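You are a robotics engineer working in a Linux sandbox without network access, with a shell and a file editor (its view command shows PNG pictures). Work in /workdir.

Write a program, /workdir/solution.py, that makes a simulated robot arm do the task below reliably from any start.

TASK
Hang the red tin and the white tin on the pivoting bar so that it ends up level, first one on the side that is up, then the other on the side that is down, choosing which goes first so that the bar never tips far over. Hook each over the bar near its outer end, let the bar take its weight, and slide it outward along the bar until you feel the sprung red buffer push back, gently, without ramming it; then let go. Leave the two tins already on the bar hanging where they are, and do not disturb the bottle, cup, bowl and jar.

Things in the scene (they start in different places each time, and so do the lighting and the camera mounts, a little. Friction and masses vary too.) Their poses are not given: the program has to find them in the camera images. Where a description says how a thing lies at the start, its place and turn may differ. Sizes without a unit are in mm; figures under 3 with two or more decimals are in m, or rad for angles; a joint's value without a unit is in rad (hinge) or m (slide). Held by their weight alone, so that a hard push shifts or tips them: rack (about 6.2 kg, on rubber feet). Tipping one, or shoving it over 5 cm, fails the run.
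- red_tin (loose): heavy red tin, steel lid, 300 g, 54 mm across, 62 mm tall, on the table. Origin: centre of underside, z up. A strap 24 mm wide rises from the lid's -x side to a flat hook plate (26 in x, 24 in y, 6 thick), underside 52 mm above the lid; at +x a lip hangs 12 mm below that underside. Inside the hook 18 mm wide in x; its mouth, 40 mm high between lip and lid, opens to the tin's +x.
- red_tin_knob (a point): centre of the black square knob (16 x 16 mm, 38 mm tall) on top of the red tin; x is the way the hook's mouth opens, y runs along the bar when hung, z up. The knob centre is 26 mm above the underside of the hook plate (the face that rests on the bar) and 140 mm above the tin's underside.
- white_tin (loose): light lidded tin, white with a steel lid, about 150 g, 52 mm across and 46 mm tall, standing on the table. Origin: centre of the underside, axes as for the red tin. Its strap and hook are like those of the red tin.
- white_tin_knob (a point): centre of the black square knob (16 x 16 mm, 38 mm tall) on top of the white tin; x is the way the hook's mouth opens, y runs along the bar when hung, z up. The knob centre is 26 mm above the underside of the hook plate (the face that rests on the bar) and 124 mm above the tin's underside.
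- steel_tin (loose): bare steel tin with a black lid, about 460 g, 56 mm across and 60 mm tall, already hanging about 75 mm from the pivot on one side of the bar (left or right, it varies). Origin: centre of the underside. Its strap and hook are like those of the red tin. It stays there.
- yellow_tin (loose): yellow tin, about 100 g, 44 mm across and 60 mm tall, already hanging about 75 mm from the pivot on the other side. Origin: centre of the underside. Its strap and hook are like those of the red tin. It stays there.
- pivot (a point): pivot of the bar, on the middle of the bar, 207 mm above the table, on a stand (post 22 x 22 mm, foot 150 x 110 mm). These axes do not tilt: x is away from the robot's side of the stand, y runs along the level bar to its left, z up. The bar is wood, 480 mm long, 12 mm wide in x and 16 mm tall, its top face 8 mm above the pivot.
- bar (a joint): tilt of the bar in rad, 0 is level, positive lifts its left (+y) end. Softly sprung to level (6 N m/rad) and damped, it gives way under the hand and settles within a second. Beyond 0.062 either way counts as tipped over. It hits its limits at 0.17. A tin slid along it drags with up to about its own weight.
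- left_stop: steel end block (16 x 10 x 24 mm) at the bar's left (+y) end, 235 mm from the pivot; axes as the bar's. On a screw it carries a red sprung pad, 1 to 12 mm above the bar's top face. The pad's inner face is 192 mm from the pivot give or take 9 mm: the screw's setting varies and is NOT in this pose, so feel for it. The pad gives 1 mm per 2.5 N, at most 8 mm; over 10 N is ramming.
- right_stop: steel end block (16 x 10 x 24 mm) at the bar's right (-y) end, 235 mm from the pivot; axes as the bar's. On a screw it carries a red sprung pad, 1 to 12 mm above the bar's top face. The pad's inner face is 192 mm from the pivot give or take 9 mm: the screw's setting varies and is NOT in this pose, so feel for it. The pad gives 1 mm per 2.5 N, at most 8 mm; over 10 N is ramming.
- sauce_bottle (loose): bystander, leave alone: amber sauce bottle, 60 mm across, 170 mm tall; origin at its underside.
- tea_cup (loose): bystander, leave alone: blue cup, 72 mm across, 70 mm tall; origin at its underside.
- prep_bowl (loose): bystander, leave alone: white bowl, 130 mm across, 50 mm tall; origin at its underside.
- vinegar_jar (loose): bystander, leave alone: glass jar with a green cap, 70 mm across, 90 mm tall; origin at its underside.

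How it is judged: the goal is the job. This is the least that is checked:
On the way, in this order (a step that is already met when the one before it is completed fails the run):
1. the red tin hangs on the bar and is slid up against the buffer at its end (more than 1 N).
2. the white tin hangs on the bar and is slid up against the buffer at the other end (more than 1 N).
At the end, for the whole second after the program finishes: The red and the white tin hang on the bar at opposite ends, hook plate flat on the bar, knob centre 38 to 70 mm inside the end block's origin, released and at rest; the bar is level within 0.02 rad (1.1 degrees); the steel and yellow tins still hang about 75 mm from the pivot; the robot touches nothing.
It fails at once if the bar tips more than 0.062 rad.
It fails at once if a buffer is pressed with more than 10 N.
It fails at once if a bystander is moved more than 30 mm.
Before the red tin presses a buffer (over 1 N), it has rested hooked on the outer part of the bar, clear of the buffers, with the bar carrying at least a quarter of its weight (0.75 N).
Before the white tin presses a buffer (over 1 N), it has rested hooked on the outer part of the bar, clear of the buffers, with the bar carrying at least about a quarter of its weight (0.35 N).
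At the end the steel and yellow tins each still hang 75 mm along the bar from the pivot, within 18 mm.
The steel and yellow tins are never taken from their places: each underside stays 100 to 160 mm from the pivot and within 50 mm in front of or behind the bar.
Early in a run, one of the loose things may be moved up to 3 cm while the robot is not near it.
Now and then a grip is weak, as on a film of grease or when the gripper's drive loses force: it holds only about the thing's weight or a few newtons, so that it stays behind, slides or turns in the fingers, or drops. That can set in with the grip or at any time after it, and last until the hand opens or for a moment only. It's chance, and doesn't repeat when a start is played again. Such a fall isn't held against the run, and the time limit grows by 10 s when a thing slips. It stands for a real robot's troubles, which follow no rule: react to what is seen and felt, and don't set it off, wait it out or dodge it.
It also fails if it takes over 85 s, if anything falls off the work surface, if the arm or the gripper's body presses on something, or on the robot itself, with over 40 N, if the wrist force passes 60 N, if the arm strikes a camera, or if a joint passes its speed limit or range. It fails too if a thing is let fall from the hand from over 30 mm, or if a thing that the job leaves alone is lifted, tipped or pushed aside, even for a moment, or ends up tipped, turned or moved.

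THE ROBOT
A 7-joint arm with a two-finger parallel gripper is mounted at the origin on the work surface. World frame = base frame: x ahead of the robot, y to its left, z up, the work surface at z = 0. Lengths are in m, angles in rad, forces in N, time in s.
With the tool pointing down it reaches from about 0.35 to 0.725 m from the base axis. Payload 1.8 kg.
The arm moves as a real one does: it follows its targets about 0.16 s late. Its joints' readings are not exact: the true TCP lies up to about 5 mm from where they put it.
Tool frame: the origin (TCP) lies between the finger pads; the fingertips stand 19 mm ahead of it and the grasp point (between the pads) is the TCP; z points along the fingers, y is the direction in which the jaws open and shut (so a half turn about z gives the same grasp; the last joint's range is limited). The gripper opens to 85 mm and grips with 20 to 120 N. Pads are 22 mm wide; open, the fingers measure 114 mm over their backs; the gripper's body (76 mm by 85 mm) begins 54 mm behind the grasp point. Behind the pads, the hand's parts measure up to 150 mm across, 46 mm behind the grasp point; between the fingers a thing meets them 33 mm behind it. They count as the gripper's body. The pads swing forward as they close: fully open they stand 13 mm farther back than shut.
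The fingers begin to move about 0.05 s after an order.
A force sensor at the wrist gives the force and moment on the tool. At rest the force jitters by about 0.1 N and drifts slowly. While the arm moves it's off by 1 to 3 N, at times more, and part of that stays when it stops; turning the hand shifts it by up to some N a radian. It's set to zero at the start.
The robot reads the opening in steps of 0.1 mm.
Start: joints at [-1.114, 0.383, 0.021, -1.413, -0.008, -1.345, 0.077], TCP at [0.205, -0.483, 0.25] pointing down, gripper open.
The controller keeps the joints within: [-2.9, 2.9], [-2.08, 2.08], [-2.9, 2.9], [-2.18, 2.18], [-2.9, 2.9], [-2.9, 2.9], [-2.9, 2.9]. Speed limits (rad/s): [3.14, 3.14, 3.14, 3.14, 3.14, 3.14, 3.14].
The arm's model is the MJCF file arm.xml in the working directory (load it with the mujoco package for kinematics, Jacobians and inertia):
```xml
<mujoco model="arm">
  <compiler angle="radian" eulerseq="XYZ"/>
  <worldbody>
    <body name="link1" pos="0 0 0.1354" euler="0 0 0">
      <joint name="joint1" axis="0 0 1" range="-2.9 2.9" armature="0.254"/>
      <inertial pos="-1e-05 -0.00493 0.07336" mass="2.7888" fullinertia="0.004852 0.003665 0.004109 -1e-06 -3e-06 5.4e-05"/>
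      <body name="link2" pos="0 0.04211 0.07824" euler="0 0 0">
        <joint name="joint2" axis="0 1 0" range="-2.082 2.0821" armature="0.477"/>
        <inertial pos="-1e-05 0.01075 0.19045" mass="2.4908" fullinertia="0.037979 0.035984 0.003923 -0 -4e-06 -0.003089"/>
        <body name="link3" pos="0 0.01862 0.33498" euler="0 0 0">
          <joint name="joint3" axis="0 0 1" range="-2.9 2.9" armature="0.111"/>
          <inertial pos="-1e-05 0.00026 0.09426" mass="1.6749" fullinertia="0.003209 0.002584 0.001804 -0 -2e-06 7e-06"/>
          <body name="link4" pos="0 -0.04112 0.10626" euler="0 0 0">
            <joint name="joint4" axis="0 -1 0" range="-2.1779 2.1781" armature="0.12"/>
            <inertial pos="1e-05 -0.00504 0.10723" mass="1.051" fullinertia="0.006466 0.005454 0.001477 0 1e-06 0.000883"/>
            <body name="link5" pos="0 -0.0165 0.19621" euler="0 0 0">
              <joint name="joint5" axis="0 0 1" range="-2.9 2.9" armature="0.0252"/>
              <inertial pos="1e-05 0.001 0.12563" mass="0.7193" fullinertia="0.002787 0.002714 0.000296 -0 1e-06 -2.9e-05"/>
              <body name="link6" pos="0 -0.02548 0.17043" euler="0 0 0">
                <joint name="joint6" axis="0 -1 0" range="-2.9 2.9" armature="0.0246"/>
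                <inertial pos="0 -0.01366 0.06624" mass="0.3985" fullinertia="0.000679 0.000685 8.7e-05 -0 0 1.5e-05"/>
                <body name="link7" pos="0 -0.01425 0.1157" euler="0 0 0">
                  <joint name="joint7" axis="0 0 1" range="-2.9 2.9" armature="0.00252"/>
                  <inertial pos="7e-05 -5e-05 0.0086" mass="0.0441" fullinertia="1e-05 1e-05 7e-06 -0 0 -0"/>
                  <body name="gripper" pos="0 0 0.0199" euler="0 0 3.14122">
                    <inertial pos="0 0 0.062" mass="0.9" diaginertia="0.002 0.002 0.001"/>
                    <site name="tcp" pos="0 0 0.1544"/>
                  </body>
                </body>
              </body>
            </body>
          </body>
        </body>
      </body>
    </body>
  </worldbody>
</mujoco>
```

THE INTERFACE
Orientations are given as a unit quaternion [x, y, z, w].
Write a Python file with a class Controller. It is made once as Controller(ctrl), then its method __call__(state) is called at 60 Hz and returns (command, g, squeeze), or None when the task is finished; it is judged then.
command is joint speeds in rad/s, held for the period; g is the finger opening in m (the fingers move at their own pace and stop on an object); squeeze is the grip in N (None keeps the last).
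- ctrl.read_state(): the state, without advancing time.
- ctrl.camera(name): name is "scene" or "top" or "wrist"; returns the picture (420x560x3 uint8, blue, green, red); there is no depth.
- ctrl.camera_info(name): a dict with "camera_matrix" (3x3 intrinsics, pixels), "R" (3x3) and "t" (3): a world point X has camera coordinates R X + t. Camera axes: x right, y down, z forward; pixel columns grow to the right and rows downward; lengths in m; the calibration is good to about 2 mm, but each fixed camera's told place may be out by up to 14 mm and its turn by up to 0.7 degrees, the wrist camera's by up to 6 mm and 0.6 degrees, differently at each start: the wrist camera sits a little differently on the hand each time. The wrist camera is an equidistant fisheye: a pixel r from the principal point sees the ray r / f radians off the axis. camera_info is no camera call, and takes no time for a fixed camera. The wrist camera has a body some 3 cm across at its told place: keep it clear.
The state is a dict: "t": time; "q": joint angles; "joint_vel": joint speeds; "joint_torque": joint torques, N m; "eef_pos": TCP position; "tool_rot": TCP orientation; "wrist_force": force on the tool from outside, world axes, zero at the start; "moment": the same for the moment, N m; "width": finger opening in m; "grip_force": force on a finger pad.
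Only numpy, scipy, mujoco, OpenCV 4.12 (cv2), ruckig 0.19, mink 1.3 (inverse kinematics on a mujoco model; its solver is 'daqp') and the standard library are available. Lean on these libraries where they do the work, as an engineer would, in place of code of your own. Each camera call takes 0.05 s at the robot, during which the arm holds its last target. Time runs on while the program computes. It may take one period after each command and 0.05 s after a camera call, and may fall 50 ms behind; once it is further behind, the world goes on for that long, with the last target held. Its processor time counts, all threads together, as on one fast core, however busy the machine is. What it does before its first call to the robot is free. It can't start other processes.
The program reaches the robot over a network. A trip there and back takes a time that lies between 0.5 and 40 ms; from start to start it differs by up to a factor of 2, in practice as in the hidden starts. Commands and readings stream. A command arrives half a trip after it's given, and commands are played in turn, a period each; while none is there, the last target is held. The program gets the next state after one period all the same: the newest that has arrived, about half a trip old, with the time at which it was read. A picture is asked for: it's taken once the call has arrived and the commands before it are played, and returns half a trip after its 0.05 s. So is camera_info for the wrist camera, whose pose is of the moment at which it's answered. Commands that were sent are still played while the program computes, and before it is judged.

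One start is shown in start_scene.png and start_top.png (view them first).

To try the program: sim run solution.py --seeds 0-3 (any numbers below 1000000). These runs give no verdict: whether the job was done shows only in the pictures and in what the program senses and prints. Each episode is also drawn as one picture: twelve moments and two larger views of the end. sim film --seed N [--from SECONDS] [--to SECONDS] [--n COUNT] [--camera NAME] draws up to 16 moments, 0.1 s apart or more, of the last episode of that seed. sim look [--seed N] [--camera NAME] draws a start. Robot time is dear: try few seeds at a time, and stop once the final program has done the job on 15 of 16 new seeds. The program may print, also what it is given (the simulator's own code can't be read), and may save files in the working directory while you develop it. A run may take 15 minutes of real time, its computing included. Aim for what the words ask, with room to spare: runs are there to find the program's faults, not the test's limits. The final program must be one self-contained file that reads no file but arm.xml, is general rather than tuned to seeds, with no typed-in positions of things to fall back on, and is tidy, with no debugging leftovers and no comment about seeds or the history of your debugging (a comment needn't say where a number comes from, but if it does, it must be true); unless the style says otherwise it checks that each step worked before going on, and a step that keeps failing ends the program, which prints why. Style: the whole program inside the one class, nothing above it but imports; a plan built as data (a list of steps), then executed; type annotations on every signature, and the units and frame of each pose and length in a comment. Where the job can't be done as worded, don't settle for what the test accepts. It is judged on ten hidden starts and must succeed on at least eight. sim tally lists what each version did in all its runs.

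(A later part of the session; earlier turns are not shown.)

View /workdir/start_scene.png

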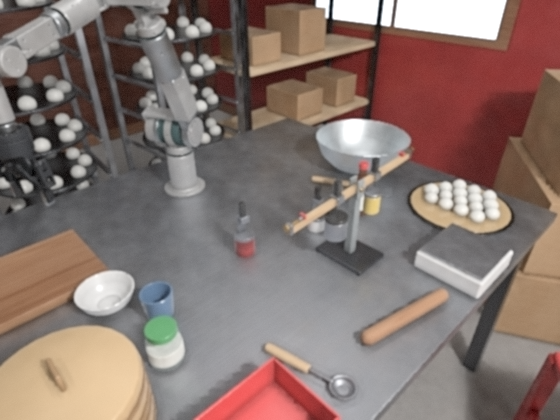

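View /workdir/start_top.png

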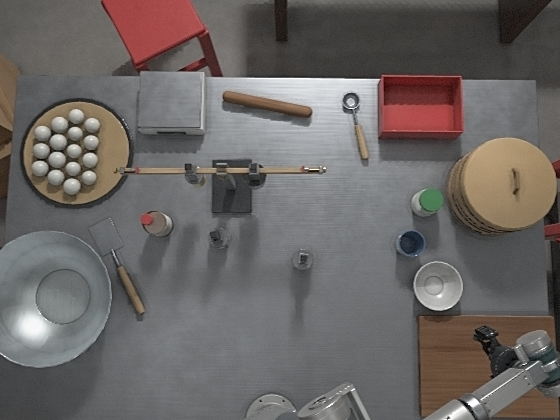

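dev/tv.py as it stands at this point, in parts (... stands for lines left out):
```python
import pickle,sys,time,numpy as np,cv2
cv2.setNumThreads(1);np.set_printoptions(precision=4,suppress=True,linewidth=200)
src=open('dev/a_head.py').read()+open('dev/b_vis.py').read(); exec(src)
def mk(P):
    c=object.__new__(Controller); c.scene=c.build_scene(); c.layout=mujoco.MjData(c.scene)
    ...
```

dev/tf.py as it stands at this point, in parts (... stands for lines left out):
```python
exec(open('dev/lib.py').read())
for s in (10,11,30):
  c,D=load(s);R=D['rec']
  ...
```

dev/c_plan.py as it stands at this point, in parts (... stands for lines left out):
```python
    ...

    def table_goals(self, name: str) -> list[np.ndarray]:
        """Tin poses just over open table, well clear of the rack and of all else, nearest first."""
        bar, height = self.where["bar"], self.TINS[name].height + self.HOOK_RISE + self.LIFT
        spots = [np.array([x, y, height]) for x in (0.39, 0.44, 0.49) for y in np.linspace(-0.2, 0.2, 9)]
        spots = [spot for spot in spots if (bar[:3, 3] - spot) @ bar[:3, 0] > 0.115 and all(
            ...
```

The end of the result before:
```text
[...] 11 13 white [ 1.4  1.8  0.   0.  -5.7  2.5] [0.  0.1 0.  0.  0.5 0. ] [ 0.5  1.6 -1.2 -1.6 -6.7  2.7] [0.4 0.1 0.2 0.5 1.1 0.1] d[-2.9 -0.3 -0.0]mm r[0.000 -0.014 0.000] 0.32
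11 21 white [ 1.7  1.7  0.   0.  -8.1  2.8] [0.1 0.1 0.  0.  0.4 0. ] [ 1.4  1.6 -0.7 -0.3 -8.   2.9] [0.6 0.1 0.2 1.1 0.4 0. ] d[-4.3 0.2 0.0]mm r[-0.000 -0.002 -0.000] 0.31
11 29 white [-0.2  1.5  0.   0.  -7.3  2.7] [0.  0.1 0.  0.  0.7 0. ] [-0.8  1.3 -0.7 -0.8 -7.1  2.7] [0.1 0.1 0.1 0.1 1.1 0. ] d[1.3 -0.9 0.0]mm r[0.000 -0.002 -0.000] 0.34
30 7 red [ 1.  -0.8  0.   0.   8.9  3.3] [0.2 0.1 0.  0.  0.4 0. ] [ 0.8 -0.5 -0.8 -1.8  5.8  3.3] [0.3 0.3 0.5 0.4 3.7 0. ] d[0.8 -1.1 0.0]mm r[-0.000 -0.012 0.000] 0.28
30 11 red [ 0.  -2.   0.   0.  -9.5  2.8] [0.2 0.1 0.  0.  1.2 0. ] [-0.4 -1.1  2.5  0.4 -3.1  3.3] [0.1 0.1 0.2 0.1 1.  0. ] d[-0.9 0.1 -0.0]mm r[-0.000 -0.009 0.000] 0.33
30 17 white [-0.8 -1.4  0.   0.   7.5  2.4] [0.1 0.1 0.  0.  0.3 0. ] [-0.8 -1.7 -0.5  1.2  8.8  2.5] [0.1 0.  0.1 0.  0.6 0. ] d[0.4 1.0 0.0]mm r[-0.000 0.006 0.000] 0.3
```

```bash
cd /workdir; python - <<'E'
def rep(a,b):
    global s
    assert s.count(a)==1,a
    s=s.replace(a,b)
s=open('dev/b_vis.py').read()
rep('''        def tin(y''','''        def knob(y: float, z: float, group: int) -> str:
            return box((0, y, z + 0.026), (0.0076, 0.0076, 0.019), group)  # dark, it looks a little undersize

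        def tin(y''')
rep("(box((0, y, z + 0.026), (0.0076, 0.0076, 0.019), group)\n","(knob(y, z, group)\n")
rep('''        bodies["bottle"] +=''','''        bodies["knob"] = knob(0, 0, 0)
        bodies["bottle"] +=''')
open('dev/b_vis.py','w').write(s)
E
cat > dev/tf.py <<'E'
exec(open('dev/lib.py').read())
I=[]
for s in sys.argv[1:]:
  c,D=load(s);R=D['rec']
  for i in range(1,len(R)):
    if not(R[i][5] and not R[i-1][5]): continue
    n=R[i][5];out=[];T=R[i-1][4][n].copy();T[2,3]=c.TINS[n].height+.052+R[i][4]['bar'][2,3]-.207
    for j in(2,1):
      v=view(c,D,i-j);c.place(n,c.PARKED);P=[]
      for k in range(4):
        c.scatter=np.vstack([np.zeros(6),np.random.default_rng(k).normal(size=(160,6))])
        p,m=c.fit('knob',[v],T,(.001,.001,0,0,0,.07),.001,4);d=np.linalg.inv(T)@p;P.append([*d[:2,3]*1e3,Rotation.from_matrix(d[:3,:3]).as_rotvec()[2]*100,m*10])
      out+=[np.mean(P,0).round(1),np.std(P,0).round(1)]
    I.append(draw(c,v,[('knob',p)],tuple(map(float,c.project(v,(p@(0,0,.03,1))[None,:3])[0])),40,5,1.3))
    w=view(c,D,i);hand=w.hand.copy();hand[2,3]-=.02;g=np.linalg.inv(hand)@p;g[1,3]=0
    q,m=c.fit(n,[w],w.hand@g,(.001,.0005,0,0,.005,.03),.0015,3);I.append(draw(c,w,[(n,q)],tuple(map(float,c.project(w,q[None,:3,3])[0])),40,5,1.3))
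    print(s,i,n,*out,'yaw in hand %.3f'%g[1,0],c.rel(w.hand@g,q),round(m,2))
while len(I)%4:I.append(I[0]*0)
cv2.imwrite('m.png',np.vstack([np.hstack(I[i:i+4]) for i in range(0,min(len(I),20),4)]))
E
python dev/tf.py 10 11 30
```

View /workdir/m.png

```text
10 7 red [-0.1 -1.3  0.9  2.1] [0.2 0.1 0.5 0. ] [-0.  -1.8 -3.8  3. ] [0.1 0.1 0.6 0. ] yaw in hand 0.056 d[-1.7 -0.2 -0.0]mm r[0.000 -0.005 0.041] 0.41
10 13 white [ -0.1  -1.2 -19.    2.3] [0.1 0.1 0.8 0. ] [ 0.4 -1.2 -9.1  2.9] [0.1 0.1 0.8 0. ] yaw in hand 0.106 d[-1.1 0.2 0.0]mm r[0.000 -0.005 0.123] 0.44
11 7 red [ 0.3  0.6 -9.2  3.5] [0.1 0.2 1.9 0. ] [ 0.9  1.2 -4.   4. ] [0.1 0.1 0.7 0. ] yaw in hand 0.068 d[0.5 -0.8 0.0]mm r[0.000 -0.001 0.074] 0.36
11 13 white [ -2.5   0.5 -12.7   2.9] [0.1 0.2 2.1 0. ] [-1.7  1.8 -0.3  3.4] [0.  0.1 0.9 0. ] yaw in hand -0.021 d[0.1 -0.2 0.0]mm r[-0.000 -0.001 -0.013] 0.31
11 21 white [-1.6  1.3 -1.3  3. ] [0.1 0.1 0.3 0. ] [-2.   1.9 -1.   3.4] [0.  0.  0.9 0. ] yaw in hand -0.124 d[-1.1 0.0 -0.0]mm r[-0.001 -0.012 -0.069] 0.34
11 29 white [-0.9  0.7 -6.2  3. ] [0.1 0.1 0.9 0. ] [-0.7  1.5 -5.1  2.9] [0.  0.  0.3 0. ] yaw in hand 0.052 d[1.4 -0.8 0.0]mm r[0.000 -0.001 0.061] 0.34
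30 7 red [ 1.3 -0.8 -1.4  3.5] [0.3 0.1 0.9 0.1] [-0.1  0.1 -1.6  0.9] [0.1 0.1 0.3 0. ] yaw in hand -0.306 d[1.8 -1.4 -0.0]mm r[0.000 0.004 0.001] 0.29
30 11 red [ 0.5 -0.7 -9.6  2. ] [0.1 0.1 1.4 0. ] [ 0.1 -2.1 -9.5  3.2] [0.1 0.1 0.4 0. ] yaw in hand 0.076 d[-1.6 0.3 -0.0]mm r[0.000 -0.008 0.044] 0.34
30 17 white [ 0.6 -0.   0.9  3.1] [0.1 0.1 0.9 0. ] [-0.1 -1.6  4.7  3.4] [0. 0. 1. 0.] yaw in hand -0.041 d[-0.6 0.6 0.0]mm r[-0.000 0.007 0.002] 0.3
```

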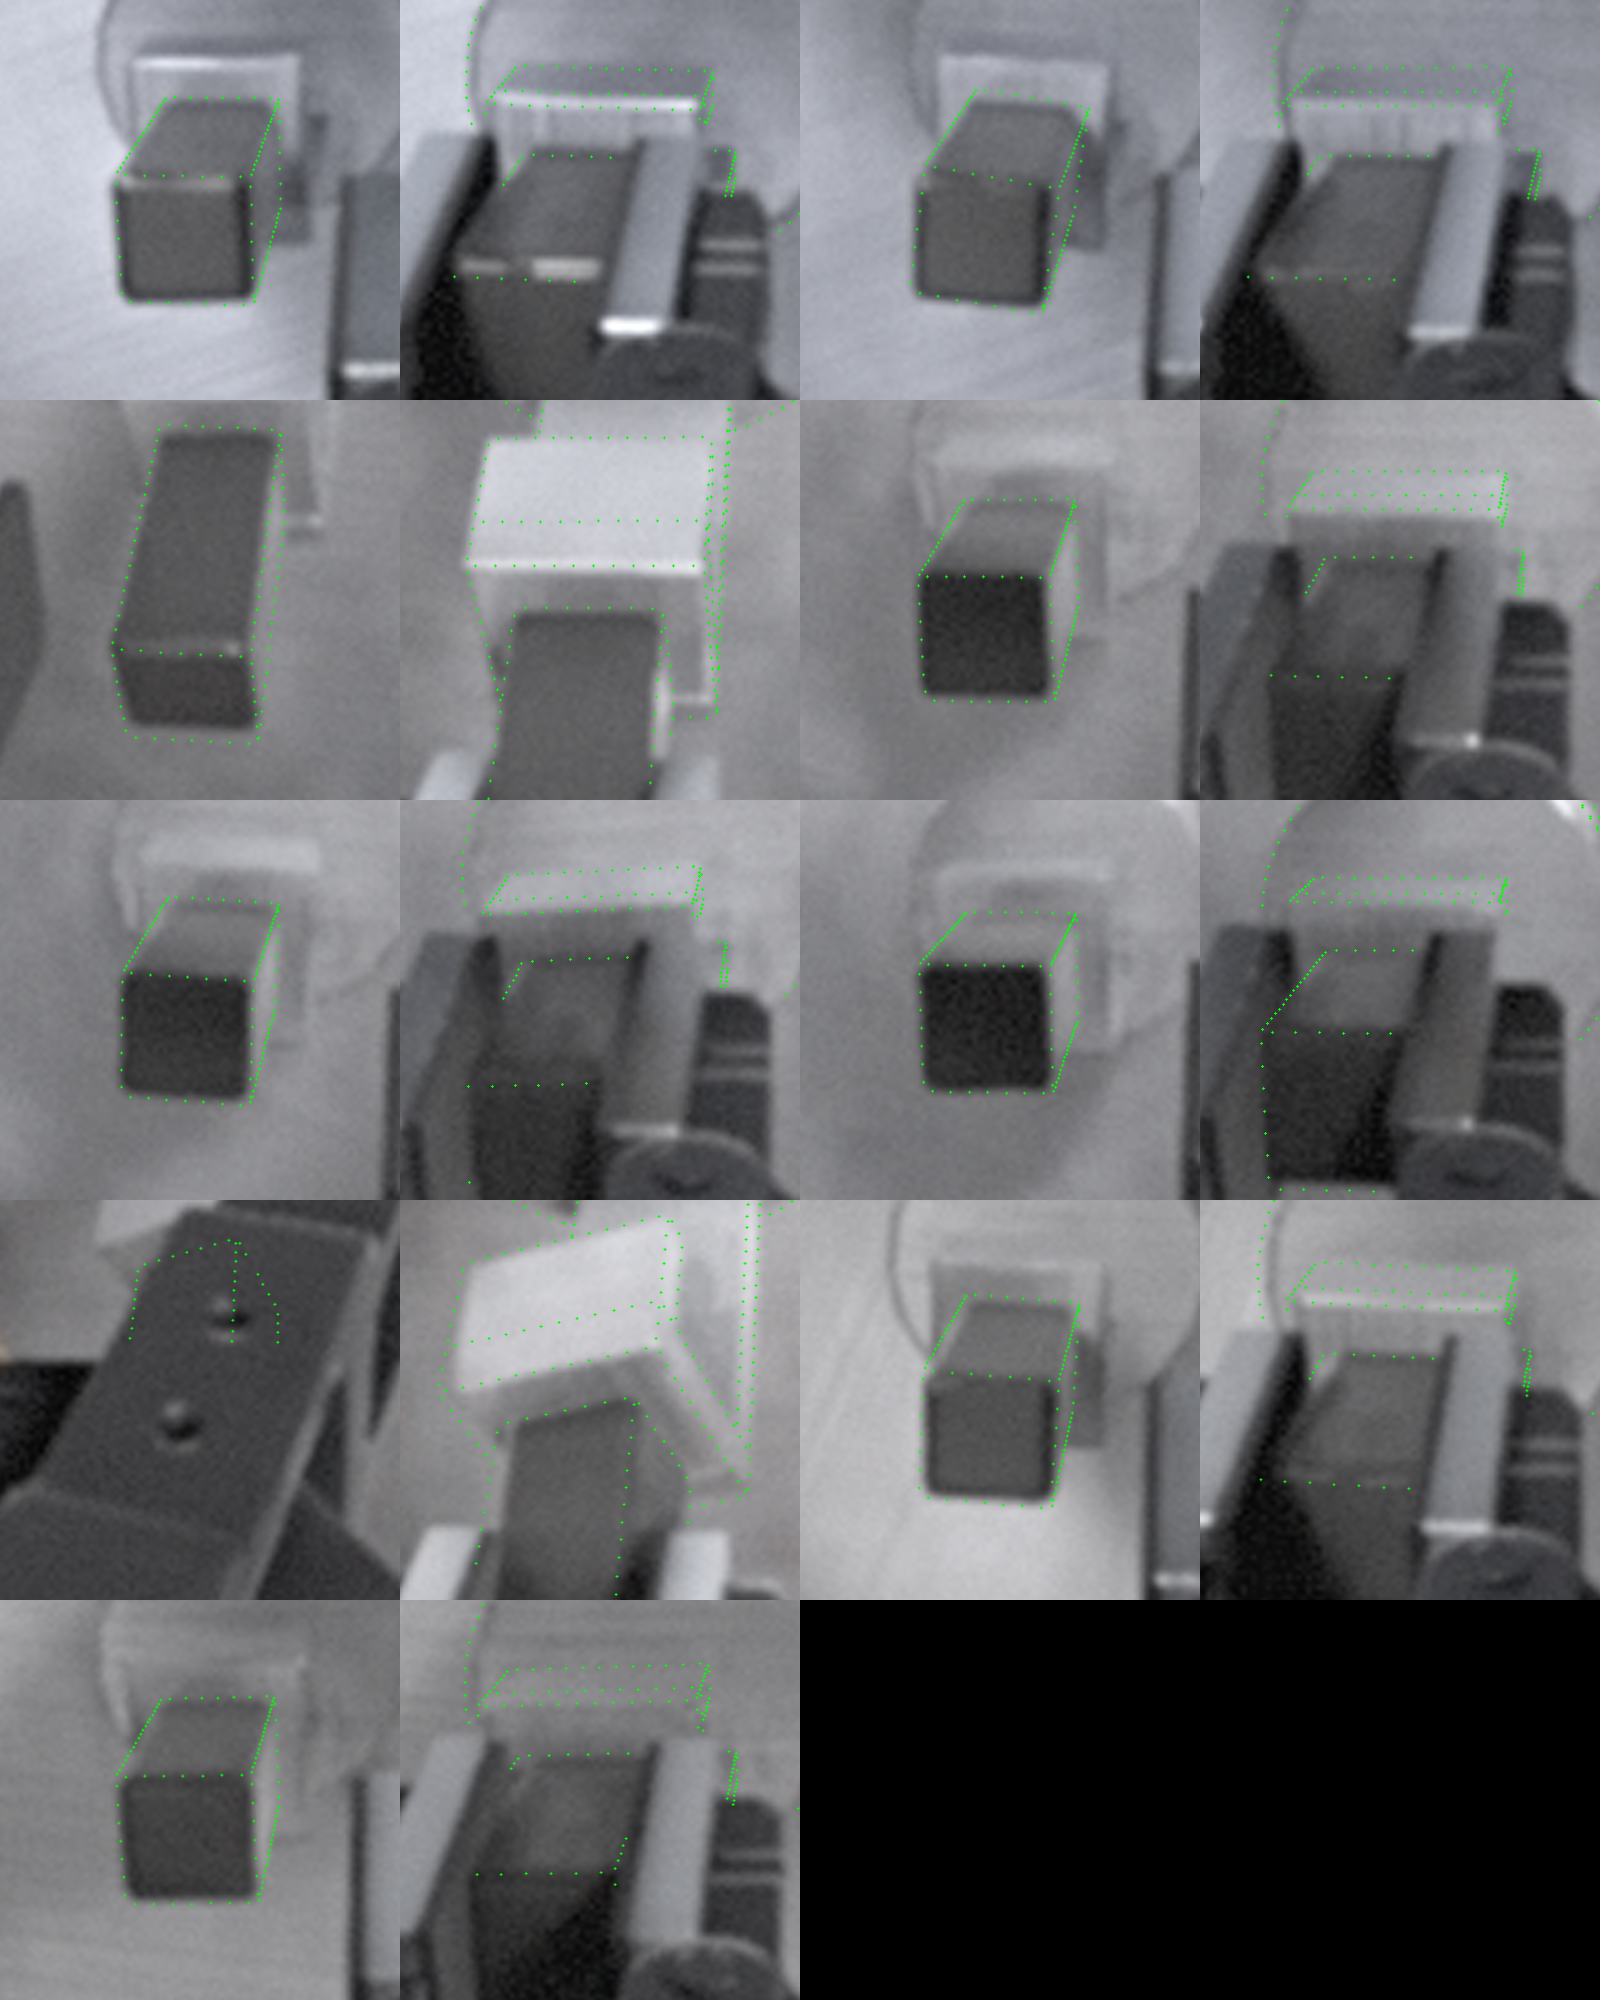

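```bash
cd /workdir; python - <<'E'
def rep(a,b,n=1):
    global s
    assert s.count(a)==n,(a,s.count(a))
    s=s.replace(a,b)
s=open('dev/b_vis.py').read()
rep('''        best, match = self.PARKED, 0.0
''','''        best, match = self.PARKED, 0.0
''')
rep("guess = self.pose((*xy, height + self.HOOK_RISE))","guess = self.pose((*xy, self.standing_height(name)))")
rep("(0.003, 0.003, 0.002, 0, 0, 0.25)","(0.003, 0.003, 0.001, 0, 0, 0.25)")
rep('''        self.where[name] = pose @ turns[int(np.argmax(votes))]
''','''        self.where[name] = self.standing(name, pose @ turns[int(np.argmax(votes))])
''')
rep('''    def search_table(''','''    def standing_height(self, name: str) -> float:
        """World z of a standing tin's hook as the arm reckons heights, going by the pivot's."""
        return self.where["bar"][2, 3] - self.PIVOT_HEIGHT + self.TINS[name].height + self.HOOK_RISE

    def standing(self, name: str, pose: np.ndarray) -> np.ndarray:
        """The pose of a tin standing on the table straight below a hook pose."""
        return self.pose((*pose[:2, 3], self.standing_height(name)), self.heading(pose))

    def search_table(''')
open('dev/b_vis.py','w').write(s)
s=open('dev/c_plan.py').read()
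rep("self.TINS[name].height + self.HOOK_RISE + self.LIFT","self.standing_height(name) + self.LIFT")
open('dev/c_plan.py','w').write(s)
s=open('dev/d_act.py').read()
a=s.index("    def slipped(");b=s.index("    def refit_bar(")
s=s[:a]+'''    def slipped(self, view: View) -> bool:
        """Whether the held tin has slid or swung in the fingers; if so, the grip is corrected."""
        expected = view.hand @ self.grip
        pinch = np.array([0, 0, self.GRASP_HEIGHT - 0.006])  # hook frame: the middle of what the pads cover
        _, unmoved = self.fit(self.held, [view], expected, (0.0002, 0.0002, 0, 0, 0.003, 0), 0.002, 1, pinch)
        guesses = [expected @ self.pose(pinch - (0, 0, drop), pitch=swing) @ self.pose(-pinch)
                   for drop in (0, 0.008, 0.016) for swing in (-0.12, 0, 0.12)]
        pose, _ = max((self.fit(self.held, [view], guess, (0.0004, 0.0003, 0.003, 0, 0.04, 0), 0.004, 1, pinch)
                       for guess in guesses), key=lambda result: result[1])
        pose, match = self.fit(self.held, [view], pose, (0.0003, 0.0003, 0.002, 0, 0.015, 0), 0.002, 2, pinch)
        self.log("grip", self.rel(expected, pose), unmoved, match, self.state["grip_force"], self.state["width"])  #D
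        if max(match, unmoved) < self.GOOD_MATCH:
            raise self.Setback("the tin is askew in the fingers")
        if match < 1.3 * unmoved:
            return False
        self.grip = np.linalg.inv(view.hand) @ pose
        return True

'''+s[b:]
rep('''            pose, match = self.fit(name, views, pose, (spread, spread, 0.001, 0, 0, 0.06), 0.002)
''','''            pose, match = self.fit(name, views, pose, (spread, spread, 0, 0, 0, 0.06), 0.002)
''')
a=s.index("        yield from self.move([self.aim(pose @ transfer.grasp)]");b=s.index("    def lift(")
s=s[:a]+'''        self.place(name, self.PARKED)
        knob, match = self.fit("knob", views[-1:], pose, (0.001, 0.001, 0, 0, 0, 0.07), 0.001, 4)
        self.place("knob", self.PARKED)
        self.log("knob", self.rel(pose, knob), match)  #D
        pose = knob if match > self.GOOD_MATCH else pose  # the hand can hide the knob
        yield from self.move([self.aim(pose @ transfer.grasp)], 0.15, 10.0)
        yield from self.settle()
        seen = np.linalg.inv(self.hand()) @ pose
        self.log("at grasp", self.rel(pose @ transfer.grasp, self.hand()), self.force(6))  #D
        self.free = self.force(6)
        yield from self.set_opening(0.0)
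        self.log("closed", self.state["width"], self.state["grip_force"], self.force(6))  #D
        if not 0.012 < self.state["width"] < 0.025:
            raise self.Setback("the fingers missed the knob")
        seen[1, 3] = 0  # the jaws centre the knob
        view = self.look()
        pose, match = self.fit(name, [view], view.hand @ seen, (0.001, 0.0005, 0, 0, 0.003, 0.03), 0.0015)
        self.log("seated", self.rel(view.hand @ seen, pose), match)  #D
        self.held, self.grip, self.trail = name, np.linalg.inv(view.hand) @ pose, [pose]
        del self.where[name]

'''+s[b:]
rep('''        squarely_held = self.state["width"] < 0.017  # across the knob's corners it swings, and is only set aside
        if self.state["grip_force"] < 0.6 * self.SQUEEZE or (squarely_held and self.slipped(self.look())):
''','''        if self.slipped(self.look()) or self.state["grip_force"] < 0.6 * self.SQUEEZE:
''')
rep('''        tin = self.forward(self.target) @ self.grip
        standing = self.pose((*tin[:2, 3], self.trail[0][2, 3]), self.heading(tin))
''','''        standing = self.standing(self.held, self.forward(self.target) @ self.grip)
''')
rep('''        views: list[Controller.View] = []
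        yield from self.view_from(self.SURVEY[:1], views)
''','''        if self.surveyed:
            return
        views: list[Controller.View] = []
        yield from self.view_from(self.SURVEY[:1], views)
''')
rep('''@ self.where[name])[:2, 3])  #D
''','''@ self.where[name])[:2, 3])  #D
        self.surveyed = True
''')
a=s.index("        place, load = self.hooked[name]");b=s.index("    def slide(")
s=s[:a]+'''        place, tin = self.hooked[name], self.TINS[name]

        def support() -> float:
            return float(self.force(10)[2] - self.free[2])

        resting = self.loaded_bar(place, tin.load) @ self.pose((0, place, self.BAR_TOP))
        goal = self.aim(resting @ np.linalg.inv(self.grip))
        for _ in range(3):
            sinking = goal[2, 3] < self.forward(self.target)[2, 3]
            yield from self.glide(goal, 0.015, lambda: sinking and support() > tin.load + 0.7)
            yield from self.settle()
            yield from self.wait(0.1)
            self.log("loaded", self.force(10) - self.free, tin.load)  #D
            if abs(support() - tin.load) < 0.6:
                break
            rise = np.clip(0.6 * (support() - tin.load) * place ** 2 / self.BAR_STIFFNESS, -0.004, 0.004)
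            goal = self.shifted(self.forward(self.target), (0, 0, rise))
        if support() < 0.35 * tin.weight:
            raise self.Setback("the bar did not take the tin's weight")
        self.trail.clear()

'''+s[b:]
rep("self.LOAD_SHARE * weight","self.TINS[name].load")
rep('''        held, self.held = self.held, None
''','''        held, self.held, self.surveyed = self.held, None, False
''')
rep('''            yield from self.put_down()
        self.held = None
''','''            yield from self.put_down()
            self.surveyed = True
''')
rep('''        self.hooked[name] = place
        yield from self.move([tool(-0.03''','''        self.hooked[name] = place
        yield from self.move([tool(-0.03''')
rep('''        yield from self.move([tool(0, 0.016), tool(0, 0.005)], 0.04, 4.0)
        yield from self.settle()
        self.log("engaged", self.force(6) - self.free, self.rel(self.over_bar(place, 0, 0), self.hand() @ self.grip))  #D
        if self.force(6)[2] - self.free[2] > 1.3:
            raise self.Setback("the hook's lip landed on the bar")
        yield from self.load_bar(name)
''','''        for ahead in (0, 0.003, 0.006):
            yield from self.move([tool(ahead, 0.017), tool(ahead, 0.005)], 0.04, 6.0)
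            yield from self.settle()
            self.log("engaged", self.force(6) - self.free, self.rel(self.over_bar(place, 0, 0), self.hand() @ self.grip))  #D
            if self.force(8)[2] - self.free[2] < 1.2:
                yield from self.load_bar(name)
                return
            yield from self.move([tool(ahead, self.MOUTH_HEIGHT)], 0.04)
            yield from self.settle()
            self.slipped(self.look())
        raise self.Setback("the hook's lip keeps landing on the bar")
''')
open('dev/d_act.py','w').write(s)
s=open('dev/a_head.py').read()
rep("        weight: float\n","        weight: float\n        load: float  # how much of the weight the bar is to carry before the hand lets go\n")
rep("2.94)","2.94, 2.5)");rep("1.47)","1.47, 1.4)")
rep("    LOAD_SHARE = 0.85  # part of a tin's weight that the bar carries before the hand lets go\n","")
rep("        self.opening = self.OPEN\n","        self.opening = self.OPEN\n        self.surveyed = False  # whether the loose tins' poses can be trusted\n")
open('dev/a_head.py','w').write(s)
E
time bash dev/go.sh 39,41,15,18,27,21,19,29 > o1.txt; grep -vE " (votes|at grasp|closed|look|found|buffer|lifted) " o1.txt | cut -c1-200
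```

```text
seed 39: ran (50.43 s, 1.33 s of it while the program computed)
  peaks (forces smoothed over 0.04 s; joint_speed as a share of its limit): {'wrist_N': 4.5, 'joint_speed': 0.64}
  printed:
    7.8 mount [-2.0925 -1.8931  1.6096] bar [0.5817 0.1206 0.2063] -0.0461 -0.0457 0.4951 [-0.199, 0.198]
    7.8 rel [ 0.0438 -0.2835]
    7.8 rel [-0.1653  0.0215]
    7.8 plan red lean -0.2 turn 0.0 [[0.613, -0.165, 0.31], [0.613, -0.165, 0.192], [0.612, -0.165, 0.133], [0.623, -0.168, 0.361], [0.499, -0.163, 0.361], [0.494, -0.043, 0.36], [0.524, -0.044, 0.36]
    11.8 knob d[0.5 -0.2 0.0]mm r[0.000 0.000 -0.011] 0.3914
    13.0 seated d[0.0 -0.2 -0.0]mm r[0.000 -0.003 0.001] 0.3882
    14.1 grip d[-0.2 0.4 -0.9]mm r[-0.000 -0.003 -0.000] 0.3811 0.3912 78.5305 0.0144
    17.9 grip d[-0.0 0.3 -3.0]mm r[-0.000 -0.028 -0.000] 0.3164 0.3208 78.4924 0.0144
    17.9 bar d[-0.8 0.0 0.0]mm r[-0.000 -0.000 -0.002] 0.4241
    19.2 grip d[-0.0 0.4 -0.4]mm r[0.000 -0.003 -0.000] 0.4159 0.4198 78.4849 0.0144
    19.2 bar d[1.0 0.0 0.0]mm r[0.000 0.000 0.008] 0.4327
    20.3 engaged [-0.4139  0.1845  0.0293] d[0.3 -0.2 5.0]mm r[-0.000 -0.001 -0.000]
    21.8 loaded [-0.1134  0.4005  2.5151] 2.5
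    26.3 pressed 3.275 drag 0.5113 past 0.002 [-0.0226  3.8986  2.2779]
    27.4 eased 0.6826 0.0011
    28.9 on bar d[-0.2 -0.3 -1.5]mm r[-0.000 -0.016 -0.033] 0.456
    28.9 plan white lean 0.2 turn 0.0 [[0.417, 0.15, 0.31], [0.417, 0.15, 0.176], [0.418, 0.15, 0.117], [0.418, 0.15, 0.239], [0.538, 0.289, 0.243], [0.538, 0.289, 0.243]]
    31.7 knob d[-0.5 0.1 0.0]mm r[0.000 0.000 -0.045] 0.3341
    32.8 seated d[0.3 -0.0 0.0]mm r[0.000 0.006 -0.066] 0.2711
    33.7 grip d[-0.4 -0.3 -1.7]mm r[0.000 -0.004 -0.000] 0.2959 0.3105 78.6941 0.0144
    36.3 grip d[-0.2 -0.2 0.2]mm r[-0.000 -0.001 0.000] 0.4465 0.4476 78.7059 0.0144
    36.3 bar d[1.6 -0.0 -0.0]mm r[0.000 -0.000 -0.002] 0.5875
    37.5 grip d[0.1 -0.0 0.0]mm r[-0.000 -0.004 -0.000] 0.3521 0.3502 78.7097 0.0144
    37.5 bar d[0.5 -0.0 -0.0]mm r[0.000 0.000 -0.000] 0.4523
    38.3 engaged [ 0.2547 -0.0965 -0.1728] d[0.2 -0.0 5.3]mm r[0.000 -0.001 0.001]
    39.4 loaded [ 0.7132 -0.0897  1.6689] 1.4
    43.6 pressed 3.348 drag 0.3162 past 0.0022 [-0.7942 -3.6896  1.3009]
    44.9 eased 0.1618 0.0004
    46.2 on bar d[-1.6 0.1 -0.9]mm r[-0.000 -0.001 -0.008] 0.3106
    Both tins hang at their buffers; the bar is level (-0.001 rad).
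    dump 1c9b8f
seed 41: ran (48.8 s, 6.77 s of it while the program computed)
  peaks (forces smoothed over 0.04 s; joint_speed as a share of its limit): {'wrist_N': 2.59, 'joint_speed': 0.53}
  printed:
    8.0 mount [-2.6172  0.7004  3.7586] bar [0.589  0.1313 0.2066] 0.0975 -0.0427 0.4982 [-0.2, 0.2]
    8.0 rel [-0.1155 -0.0984]
    8.0 rel [-0.046  -0.1279]
    8.0 s, make_room red: there is no room to grasp the tin.
    17.9 rel [-0.1157 -0.0984]
    17.9 rel [-0.0457 -0.1283]
    17.9 s, make_room red: there is no room to grasp the tin.
    27.3 rel [-0.1159 -0.0985]
    27.3 rel [-0.0454 -0.1279]
    27.3 s, make_room red: there is no room to grasp the tin.
    36.7 rel [-0.1157 -0.0988]
    36.7 rel [-0.0457 -0.1278]
    36.7 s, make_room red: there is no room to grasp the tin.
    46.1 rel [-0.116  -0.0984]
    46.1 rel [-0.0458 -0.1281]
    46.1 s, make_room red: there is no room to grasp the tin.
    Giving up: too many setbacks.
    dump 502fd9
seed 15: ran (63.18 s, 2.15 s of it while the program computed)
  peaks (forces smoothed over 0.04 s; joint_speed as a share of its limit): {'wrist_N': 4.47, 'joint_speed': 0.53}
  printed:
    7.8 mount [-1.4235  6.0405  5.1151] bar [0.5336 0.0804 0.2058] -0.1202 -0.0422 0.4527 [-0.192, 0.188]
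    7.8 rel [-0.0748 -0.172 ]
    7.8 rel [-0.0641 -0.2362]
    7.8 plan red lean 0.2 turn 0.0 [[0.439, -0.081, 0.31], [0.439, -0.081, 0.192], [0.414, -0.078, 0.133], [0.414, -0.078, 0.239], [0.465, -0.073, 0.243], [0.465, -0.073, 0.243]]
    11.3 knob d[0.9 -0.4 0.0]mm r[0.000 0.000 -0.004] 0.3051
    12.5 seated d[-1.3 0.3 -0.0]mm r[0.000 -0.004 0.014] 0.4172
    13.3 grip d[-0.6 0.2 -23.0]mm r[0.000 0.006 -0.000] 0.2133 0.3696 16.6092 0.0153
    13.3 s, take red: the grip is weak.
    13.9 s, recover red: the tin slipped out of the fingers.
    22.6 rel [-0.0757 -0.1724]
    22.6 rel [-0.0642 -0.2366]
    22.6 plan red lean 0.2 turn 0.0 [[0.438, -0.082, 0.31], [0.438, -0.082, 0.192], [0.413, -0.079, 0.133], [0.413, -0.079, 0.239], [0.465, -0.073, 0.243], [0.465, -0.073, 0.243]]
    25.9 knob d[1.4 -0.3 0.0]mm r[0.000 0.000 -0.010] 0.3006
    27.0 seated d[-1.5 0.7 -0.0]mm r[0.000 -0.006 0.017] 0.4196
    27.9 grip d[-0.0 -0.0 -0.4]mm r[0.000 -0.004 0.000] 0.4541 0.4466 78.6706 0.0144
    30.2 grip d[-0.1 1.0 -4.5]mm r[0.000 0.011 0.000] 0.325 0.3577 78.7365 0.0144
    30.2 bar d[0.8 0.0 0.0]mm r[0.000 0.000 -0.004] 0.5373
    31.4 grip d[-1.2 -0.3 -7.7]mm r[-0.000 0.005 -0.000] 0.3238 0.3468 78.7497 0.0144
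    31.4 bar d[0.0 0.0 0.0]mm r[0.000 0.000 0.003] 0.4258
    32.4 engaged [ 0.1051 -0.1942 -0.328 ] d[0.2 0.8 5.2]mm r[-0.000 -0.001 0.000]
    33.8 loaded [ 0.049  -0.0115  2.6282] 2.5
    38.1 pressed 3.3591 drag 0.2413 past 0.0018 [0.6245 3.6645 2.5891]
    39.3 eased 0.2818 0.0002
    40.7 on bar d[1.7 -0.5 0.2]mm r[0.000 0.005 -0.039] 0.2609
    40.7 plan white lean 0.2 turn 0.0 [[0.441, -0.147, 0.31], [0.441, -0.147, 0.176], [0.442, -0.147, 0.117], [0.442, -0.147, 0.239], [0.427, -0.145, 0.239], [0.474, 0.245, 0.242], [0.504, 0.242, 0.24
    43.5 knob d[2.0 -0.0 0.0]mm r[0.000 0.000 0.084] 0.3207
    44.6 seated d[-1.8 -0.5 0.0]mm r[0.000 -0.000 0.050] 0.2685
    45.5 grip d[1.0 0.6 1.7]mm r[0.000 -0.005 0.000] 0.2861 0.2773 79.0786 0.0144
    48.8 grip d[1.3 0.5 -1.6]mm r[-0.000 0.005 0.000] 0.2799 0.3073 79.0063 0.0144
    48.8 bar d[-0.2 -0.0 -0.0]mm r[-0.000 -0.000 0.001] 0.5665
    50.1 grip d[-0.7 0.4 -7.4]mm r[0.000 0.008 0.000] 0.3332 0.373 79.0104 0.0144
    50.1 bar d[0.0 -0.0 0.0]mm r[0.000 0.000 -0.002] 0.4123
    50.9 engaged [ 0.2167 -0.3124 -0.0972] d[0.5 -0.7 5.4]mm r[0.000 -0.001 0.000]
    52.0 loaded [ 0.3865 -0.0159  1.5015] 1.4
    56.3 pressed 2.8592 drag 0.283 past 0.0024 [-0.7982 -3.1228  1.2682]
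    57.6 eased 0.2806 0.0013
    59.0 on bar d[-1.4 1.9 -0.2]mm r[0.000 0.004 0.004] 0.2695
    Both tins hang at their buffers; the bar is level (+0.014 rad).
    dump c048dc
seed 18: ran (66.16 s, 2.22 s of it while the program computed)
  peaks (forces smoothed over 0.04 s; joint_speed as a share of its limit): {'wrist_N': 4.34, 'joint_speed': 0.53}
  printed:
    8.0 mount [ 2.8342 -0.1105  5.5698] bar [ 0.6631 -0.0404  0.2071] -0.1128 -0.0389 0.5262 [-0.193, 0.198]
    8.0 rel [-0.1418  0.1049]
    8.0 rel [-0.1009 -0.0956]
    8.0 plan red lean 0.2 turn 0.0 [[0.534, 0.08, 0.31], [0.534, 0.08, 0.193], [0.534, 0.08, 0.134], [0.534, 0.08, 0.299], [0.595, -0.195, 0.3], [0.595, -0.195, 0.243]]
    12.1 knob d[-0.0 -0.6 0.0]mm r[0.000 0.000 0.065] 0.3346
    13.3 seated d[-0.2 -0.7 0.0]mm r[0.000 0.004 -0.036] 0.305
    14.2 grip d[0.3 1.1 -17.8]mm r[0.000 0.005 0.000] 0.1875 0.2655 8.9941 0.0156
    14.2 s, take red: the grip is weak.
    14.8 s, recover red: the tin slipped out of the fingers.
    23.7 rel [-0.1427  0.1024]
    23.7 rel [-0.1003 -0.0965]
    23.7 plan red lean 0.2 turn 0.0 [[0.533, 0.077, 0.31], [0.533, 0.077, 0.193], [0.533, 0.077, 0.134], [0.533, 0.077, 0.299], [0.595, -0.195, 0.3], [0.595, -0.195, 0.243]]
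    27.4 knob d[0.2 -1.4 0.0]mm r[0.000 0.000 -0.050] 0.3338
    28.6 seated d[-0.3 -0.5 -0.0]mm r[0.000 0.003 -0.004] 0.2751
    29.7 grip d[-0.4 1.0 -1.7]mm r[-0.000 -0.004 -0.000] 0.2977 0.3185 78.7346 0.0144
    32.7 grip d[-1.7 0.6 -3.5]mm r[-0.000 -0.009 -0.000] 0.3984 0.442 78.6922 0.0144
    32.7 bar d[0.5 0.0 0.0]mm r[-0.000 0.000 -0.005] 0.5497
    33.9 grip d[-0.6 0.2 -2.3]mm r[-0.000 -0.008 -0.000] 0.38 0.3937 78.7344 0.0144
    33.9 bar d[-0.8 0.0 0.0]mm r[0.000 -0.000 -0.003] 0.4485
    34.8 engaged [-0.453  -0.3622  0.0919] d[0.6 1.6 5.3]mm r[-0.001 -0.001 0.001]
    36.2 loaded [0.2059 0.0086 2.7013] 2.5
    40.7 pressed 3.7559 drag 0.2105 past 0.0019 [-0.086   4.101   2.3619]
    41.8 eased 0.6679 0.0008
    43.3 on bar d[-1.2 0.2 -0.0]mm r[-0.000 -0.006 -0.031] 0.3604
    43.3 plan white lean 0.3 turn 0.0 [[0.552, -0.125, 0.31], [0.552, -0.125, 0.178], [0.553, -0.125, 0.118], [0.553, -0.125, 0.239], [0.553, -0.125, 0.239], [0.605, 0.134, 0.245], [0.634, 0.131, 0.24
    45.9 knob d[-0.4 -0.7 0.0]mm r[0.000 0.000 -0.063] 0.2839
    47.1 seated d[-0.6 1.0 -0.0]mm r[-0.000 -0.004 -0.027] 0.3887
    48.1 grip d[-0.9 -0.4 -4.6]mm r[-0.000 -0.008 -0.000] 0.3789 0.4003 78.6584 0.0144
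    50.8 grip d[-0.6 -1.0 -5.3]mm r[-0.000 -0.002 -0.000] 0.4676 0.5002 78.6871 0.0144
    50.8 bar d[-2.5 -0.0 0.0]mm r[0.000 -0.000 0.006] 0.5348
    52.0 grip d[-0.3 -0.3 -4.8]mm r[-0.000 -0.002 -0.000] 0.3888 0.4017 78.684 0.0144
    52.0 bar d[0.2 -0.0 0.0]mm r[0.000 0.000 -0.002] 0.4579
    52.9 engaged [-0.375  -0.1543  0.0079] d[-0.6 2.6 5.3]mm r[0.000 -0.001 0.003]
    54.1 loaded [-0.1414 -0.1231  1.7212] 1.4
    59.0 pressed 2.7302 drag 0.3688 past 0.0035 [-1.2843 -3.0253  1.1432]
    60.4 eased 0.3618 0.0022
    61.8 on bar d[-1.3 -0.0 -1.1]mm r[-0.000 -0.003 -0.051] 0.3313
    Both tins hang at their buffers; the bar is level (+0.011 rad).
    dump 93756c
seed 27: ran (74.02 s, 3.8 s of it while the program computed)
  peaks (forces smoothed over 0.04 s; joint_speed as a share of its limit): {'wrist_N': 14.7, 'joint_speed': 0.78}
  printed:
    7.8 mount [ 1.0396 -2.7702 -1.594 ] bar [ 0.5644 -0.1011  0.2093] -0.042 0.0334 0.5015 [-0.185, 0.182]
    7.8 rel [0.0077 0.2764]
    7.8 rel [-0.0776  0.1291]
    7.8 aside white [0.44   0.05   0.1203]
    7.8 plan white lean 0.4 turn 0.0 [[0.492, 0.031, 0.31], [0.492, 0.031, 0.18], [0.492, 0.031, 0.12], [0.492, 0.031, 0.238], [0.44, 0.05, 0.24], [0.44, 0.05, 0.12]]
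    11.2 knob d[-0.8 0.2 0.0]mm r[0.000 0.000 0.129] 0.2496
    12.5 seated d[1.1 1.0 -0.0]mm r[0.000 0.001 -0.009] 0.4206
    13.5 grip d[0.0 0.2 -16.0]mm r[0.000 -0.003 -0.000] 0.3267 0.4026 10.5346 0.0152
    13.5 s, make_room red: the grip is weak.
    16.0 aside white [0.44   0.05   0.1203]
    16.0 plan white lean 0.3 turn 0.0 [[0.491, 0.033, 0.31], [0.491, 0.033, 0.18], [0.492, 0.033, 0.12], [0.492, 0.033, 0.239], [0.44, 0.05, 0.24], [0.44, 0.05, 0.12]]
    18.1 knob d[-1.3 0.2 0.0]mm r[0.000 0.000 -0.060] 0.258
    19.3 seated d[-1.4 0.6 -0.0]mm r[-0.000 0.001 0.008] 0.4081
    20.2 grip d[-1.4 -0.6 -13.5]mm r[0.000 0.012 -0.000] 0.4119 0.434 82.5074 0.0139
    25.2 stands [0.4475 0.0474 0.1003] -0.0414 0.3269
    25.2 aside red [0.44   0.2    0.1363]
    25.2 plan red lean 0.7 turn -1.5708 [[0.558, 0.178, 0.31], [0.558, 0.178, 0.177], [0.534, 0.177, 0.136], [0.534, 0.177, 0.237], [0.44, 0.2, 0.24], [0.44, 0.2, 0.136]]
    28.5 knob d[-0.2 0.1 0.0]mm r[0.000 0.000 -0.078] 0.2657
    28.8 s, take red: the hand met something.
    38.4 rel [0.0074 0.2775]
    38.4 rel [-0.1244  0.1426]
    38.4 aside red [0.44   0.2    0.1363]
    38.4 plan red lean 0.7 turn -1.5708 [[0.557, 0.179, 0.31], [0.557, 0.179, 0.177], [0.534, 0.178, 0.136], [0.534, 0.178, 0.237], [0.44, 0.2, 0.24], [0.44, 0.2, 0.136]]
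    43.1 knob d[-0.7 0.6 0.0]mm r[0.000 0.000 -0.053] 0.2696
    43.5 s, take red: the hand met something.
    53.0 rel [0.0072 0.2789]
    53.0 rel [-0.1241  0.1423]
    53.0 aside red [0.44   0.2    0.1363]
    53.0 plan red lean 0.6 turn -1.5708 [[0.558, 0.18, 0.31], [0.558, 0.18, 0.177], [0.533, 0.179, 0.136], [0.533, 0.179, 0.238], [0.44, 0.2, 0.24], [0.44, 0.2, 0.136]]
    57.8 knob d[-0.5 -0.0 0.0]mm r[0.000 0.000 -0.052] 0.2254
    58.1 s, take red: the hand met something.
    67.7 rel [0.0073 0.2798]
    67.7 rel [-0.1242  0.1422]
    67.7 aside red [0.44   0.2    0.1363]
    67.7 plan red lean 0.6 turn -1.5708 [[0.558, 0.181, 0.31], [0.558, 0.181, 0.177], [0.534, 0.18, 0.136], [0.534, 0.18, 0.238], [0.44, 0.2, 0.24], [0.44, 0.2, 0.136]]
    72.3 knob d[0.2 -0.0 0.0]mm r[0.000 0.000 -0.095] 0.226
    72.6 s, take red: the hand met something.
    Giving up: too many setbacks.
    dump fa393a
seed 21: ran (47.23 s, 0.97 s of it while the program computed)
  peaks (forces smoothed over 0.04 s; joint_speed as a share of its limit): {'wrist_N': 4.5, 'joint_speed': 0.53}
  printed:
    7.8 mount [-0.8565  0.509   2.1726] bar [0.5873 0.0453 0.2074] -0.1082 -0.0435 0.5426 [-0.191, 0.191]
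    7.8 rel [-0.1007 -0.1339]
    7.8 rel [-0.0987  0.1966]
    7.8 plan red lean 0.2 turn 0.0 [[0.472, -0.077, 0.31], [0.472, -0.077, 0.193], [0.473, -0.077, 0.134], [0.473, -0.077, 0.239], [0.52, -0.108, 0.244], [0.52, -0.108, 0.244]]
    10.9 knob d[-0.1 -0.2 0.0]mm r[0.000 0.000 -0.138] 0.218
    12.1 seated d[-0.0 -0.0 0.0]mm r[0.000 -0.003 -0.006] 0.4163
    13.1 grip d[-1.1 -0.0 -7.1]mm r[0.000 -0.008 -0.000] 0.3612 0.3997 78.3707 0.0144
    15.2 grip d[-0.4 -1.1 -2.8]mm r[0.000 -0.013 0.000] 0.4828 0.4806 75.9778 0.0144
    15.2 bar d[-0.7 0.0 0.0]mm r[-0.000 -0.000 -0.004] 0.5545
    16.4 grip d[-0.1 -0.7 -1.4]mm r[0.000 -0.013 -0.000] 0.3956 0.4004 75.9785 0.0144
    16.4 bar d[0.1 0.0 0.0]mm r[0.000 -0.000 0.002] 0.4625
    17.4 engaged [-0.5019 -0.0276  0.1353] d[0.1 0.1 5.2]mm r[-0.000 -0.001 0.000]
    18.8 loaded [-0.0824  0.4646  2.9448] 2.5
    22.9 pressed 3.6892 drag 0.1429 past 0.0015 [-0.3023  4.0157  2.8114]
    24.1 eased 0.2806 0.0001
    25.4 on bar d[1.8 -0.6 0.3]mm r[-0.000 -0.003 -0.009] 0.3218
    25.4 plan white lean 0.2 turn 0.0 [[0.51, 0.251, 0.31], [0.51, 0.251, 0.177], [0.51, 0.251, 0.118], [0.51, 0.251, 0.239], [0.555, 0.21, 0.244], [0.555, 0.21, 0.244]]
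    28.5 knob d[0.2 0.1 0.0]mm r[0.000 0.000 0.024] 0.2958
    29.7 seated d[-0.6 -1.0 0.0]mm r[0.000 -0.001 0.030] 0.3461
    30.6 grip d[-0.2 0.1 0.9]mm r[0.000 -0.010 0.000] 0.4141 0.4443 78.705 0.0144
    32.5 grip d[-0.6 -0.0 0.3]mm r[0.000 -0.011 0.000] 0.5211 0.5247 78.7497 0.0144
    32.5 bar d[-1.1 -0.0 0.0]mm r[0.000 0.000 0.003] 0.5911
    34.0 grip d[-0.1 -0.1 0.9]mm r[-0.000 -0.013 -0.000] 0.4214 0.4413 78.7424 0.0144
    34.0 bar d[0.1 -0.0 0.0]mm r[0.000 -0.000 -0.001] 0.4805
    35.0 engaged [ 0.1135 -0.1444  0.1436] d[0.8 -1.6 5.3]mm r[0.000 -0.001 0.000]
    36.1 loaded [ 0.1574 -0.1126  1.6055] 1.4
    40.4 pressed 3.0777 drag 0.5443 past 0.0018 [-0.8319 -3.6099  1.3914]
    41.7 eased 0.1566 0.0005
    43.0 on bar d[-1.6 0.0 0.6]mm r[-0.000 -0.006 -0.100] 0.3525
    Both tins hang at their buffers; the bar is level (-0.000 rad).
    dump 978481
seed 19: ran (54.21 s, 1.23 s of it while the program computed)
  peaks (forces smoothed over 0.04 s; joint_speed as a share of its limit): {'wrist_N': 5.16, 'joint_speed': 0.53}
  printed:
    7.9 mount [ 2.2657  3.7441 -0.3146] bar [0.5252 0.0786 0.2081] -0.1212 -0.0435 0.448 [-0.191, 0.198]
    7.9 rel [-0.0388 -0.1646]
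    7.9 rel [-0.1653  0.1388]
    7.9 plan red lean 0.4 turn 0.0 [[0.466, -0.08, 0.31], [0.466, -0.08, 0.195], [0.442, -0.077, 0.135], [0.442, -0.077, 0.238], [0.456, -0.074, 0.245], [0.456, -0.074, 0.245]]
    11.4 knob d[-0.0 -0.5 0.0]mm r[0.000 0.000 -0.016] 0.3023
    12.5 seated d[-0.2 -0.1 -0.0]mm r[0.000 -0.001 0.013] 0.3152
    13.4 grip d[-0.1 0.3 -3.3]mm r[0.000 -0.010 -0.000] 0.3277 0.3369 79.0391 0.0143
    15.3 grip d[-0.2 0.2 -0.1]mm r[-0.000 0.014 -0.000] 0.5379 0.563 78.951 0.0143
    15.3 bar d[-0.2 0.0 -0.0]mm r[-0.000 0.000 -0.006] 0.5556
    16.5 grip d[0.2 0.6 0.4]mm r[-0.000 0.007 0.000] 0.3903 0.4298 78.9491 0.0143
    16.5 bar d[0.2 0.0 0.0]mm r[-0.000 -0.000 -0.000] 0.5135
    17.4 engaged [ 0.2376 -0.21   -0.4239] d[0.2 0.4 5.3]mm r[-0.000 -0.001 0.001]
    18.8 loaded [0.5963 0.1594 2.4427] 2.5
    23.0 pressed 3.9526 drag 0.7314 past 0.0018 [0.8705 4.7195 2.3707]
    24.0 eased 0.9882 0.0004
    25.4 on bar d[1.5 0.2 0.6]mm r[-0.000 -0.012 -0.006] 0.3702
    25.4 plan white lean 0.2 turn 0.0 [[0.378, 0.236, 0.31], [0.378, 0.236, 0.178], [0.378, 0.236, 0.119], [0.378, 0.236, 0.239], [0.498, 0.25, 0.245], [0.498, 0.25, 0.245]]
    28.3 knob d[0.2 -1.4 0.0]mm r[0.000 0.000 -0.013] 0.3369
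    29.5 seated d[-0.6 -0.4 -0.0]mm r[-0.000 -0.010 -0.038] 0.3577
    30.4 grip d[-1.8 -0.1 -4.8]mm r[-0.000 0.033 -0.000] 0.2947 0.4158 82.7621 0.0141
    30.4 s, take white: the grip is weak.
    33.2 plan white lean 0.2 turn 0.0 [[0.374, 0.232, 0.31], [0.374, 0.232, 0.178], [0.374, 0.232, 0.119], [0.374, 0.232, 0.239], [0.498, 0.25, 0.245], [0.498, 0.25, 0.245]]
    35.0 knob d[0.5 -1.7 0.0]mm r[0.000 0.000 -0.039] 0.3451
    36.2 seated d[-0.8 -0.3 0.0]mm r[-0.000 -0.011 -0.041] 0.3454
    37.1 grip d[-0.2 0.0 -0.1]mm r[-0.000 -0.008 0.000] 0.4072 0.4107 78.6505 0.0143
    39.2 grip d[-0.9 0.4 -3.3]mm r[-0.000 -0.001 0.000] 0.4906 0.5281 78.5745 0.0143
    39.2 bar d[-3.7 -0.0 -0.0]mm r[-0.000 -0.000 0.004] 0.5858
    40.4 grip d[0.4 0.3 1.8]mm r[0.000 -0.002 0.000] 0.4215 0.4334 78.6214 0.0143
    40.4 bar d[-0.5 -0.0 -0.0]mm r[-0.000 -0.000 0.003] 0.4575
    41.2 engaged [-0.1019  0.17   -0.1373] d[0.1 -0.2 5.4]mm r[0.000 -0.001 0.001]
    42.4 loaded [-0.0072  0.4678  1.8278] 1.4
    47.0 pressed 3.907 drag 0.3348 past 0.0025 [-1.3692 -4.1466  0.9115]
    48.4 eased 1.9026 0.0008
    49.7 on bar d[-1.4 -0.2 -1.8]mm r[-0.000 -0.028 -0.031] 0.3903
    Both tins hang at their buffers; the bar is level (-0.001 rad).
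    dump d8774f
seed 29: ran (53.23 s, 1.06 s of it while the program computed)
  peaks (forces smoothed over 0.04 s; joint_speed as a share of its limit): {'wrist_N': 4.84, 'joint_speed': 0.66}
  printed:
    7.8 mount [3.4986 0.1157 3.7428] bar [ 0.5394 -0.1026  0.2081] -0.0536 0.039 0.4533 [-0.19, 0.182]
    7.8 rel [-0.0087  0.2985]
    7.8 rel [-0.0751 -0.1194]
    7.8 plan red lean -0.7 turn 0.0 [[0.629, 0.192, 0.31], [0.629, 0.192, 0.176], [0.61, 0.197, 0.137], [0.621, 0.2, 0.364], [0.498, 0.206, 0.364], [0.465, 0.052, 0.36], [0.498, 0.051, 0.36], [0.498, 
    12.3 knob d[-0.2 0.9 0.0]mm r[0.000 0.000 -0.194] 0.5031
    14.7 seated d[0.9 -0.2 -0.0]mm r[0.000 0.000 0.159] 0.3191
    15.6 grip d[-0.4 -0.2 -0.6]mm r[-0.000 -0.000 -0.000] 0.3562 0.3578 78.0088 0.0153
    20.2 grip d[-1.2 0.1 -0.8]mm r[-0.000 0.001 -0.000] 0.3534 0.3597 78.6074 0.0152
    20.2 bar d[-1.0 -0.0 0.0]mm r[-0.000 -0.000 0.008] 0.444
    21.8 grip d[-0.7 0.4 0.2]mm r[0.000 0.015 -0.000] 0.371 0.3701 78.6197 0.0152
    21.8 bar d[-0.5 -0.0 -0.0]mm r[-0.000 0.000 0.014] 0.4981
    22.7 engaged [ 0.6268 -0.1469  0.0833] d[0.4 -0.4 3.7]mm r[-0.001 0.001 -0.000]
    23.9 loaded [ 1.2996 -0.8927  2.0397] 2.5
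    28.2 pressed 3.699 drag 0.6911 past 0.0028 [-0.5576 -4.4721  2.4079]
    29.5 eased 0.6001 0.0007
    31.0 on bar d[-0.4 0.6 -1.5]mm r[-0.000 -0.005 -0.007] 0.4052
    31.0 plan white lean 0.3 turn 0.0 [[0.458, -0.218, 0.31], [0.458, -0.218, 0.179], [0.458, -0.218, 0.119], [0.458, -0.218, 0.239], [0.486, -0.26, 0.244], [0.486, -0.26, 0.244]]
    34.4 knob d[0.7 -0.6 0.0]mm r[0.000 0.000 -0.032] 0.2702
    35.5 seated d[-0.8 -0.6 -0.0]mm r[0.000 -0.006 -0.004] 0.4239
    36.4 grip d[0.1 0.3 -3.6]mm r[-0.000 0.006 0.000] 0.4597 0.4502 79.1873 0.0143
    38.6 grip d[0.2 0.2 -5.6]mm r[-0.000 0.001 -0.000] 0.5402 0.5806 79.1695 0.0143
    38.6 bar d[-7.1 0.0 -0.0]mm r[0.000 0.000 -0.018] 0.5093
    39.8 grip d[0.6 0.6 -4.3]mm r[-0.000 0.004 -0.000] 0.4682 0.5159 79.1614 0.0143
    39.8 bar d[-0.2 0.0 0.0]mm r[-0.000 -0.000 -0.001] 0.4504
    40.8 engaged [ 0.2486  0.1858 -0.4632] d[1.0 2.0 5.1]mm r[-0.001 -0.001 0.001]
    41.9 loaded [0.2732 0.2738 1.6368] 1.4
    46.6 pressed 3.8086 drag 0.1224 past 0.003 [-0.2303  3.9974  1.242 ]
    47.9 eased 0.4171 0.0011
    49.2 on bar d[-0.8 -0.3 1.1]mm r[-0.000 -0.004 -0.031] 0.3806
    Both tins hang at their buffers; the bar is level (+0.003 rad).
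    dump b91ff6
8 run
seed 41 drawn, picture: /workdir/pics/film_29_41.png

real	5m41.806s
user	0m0.072s
sys	0m0.032s
```

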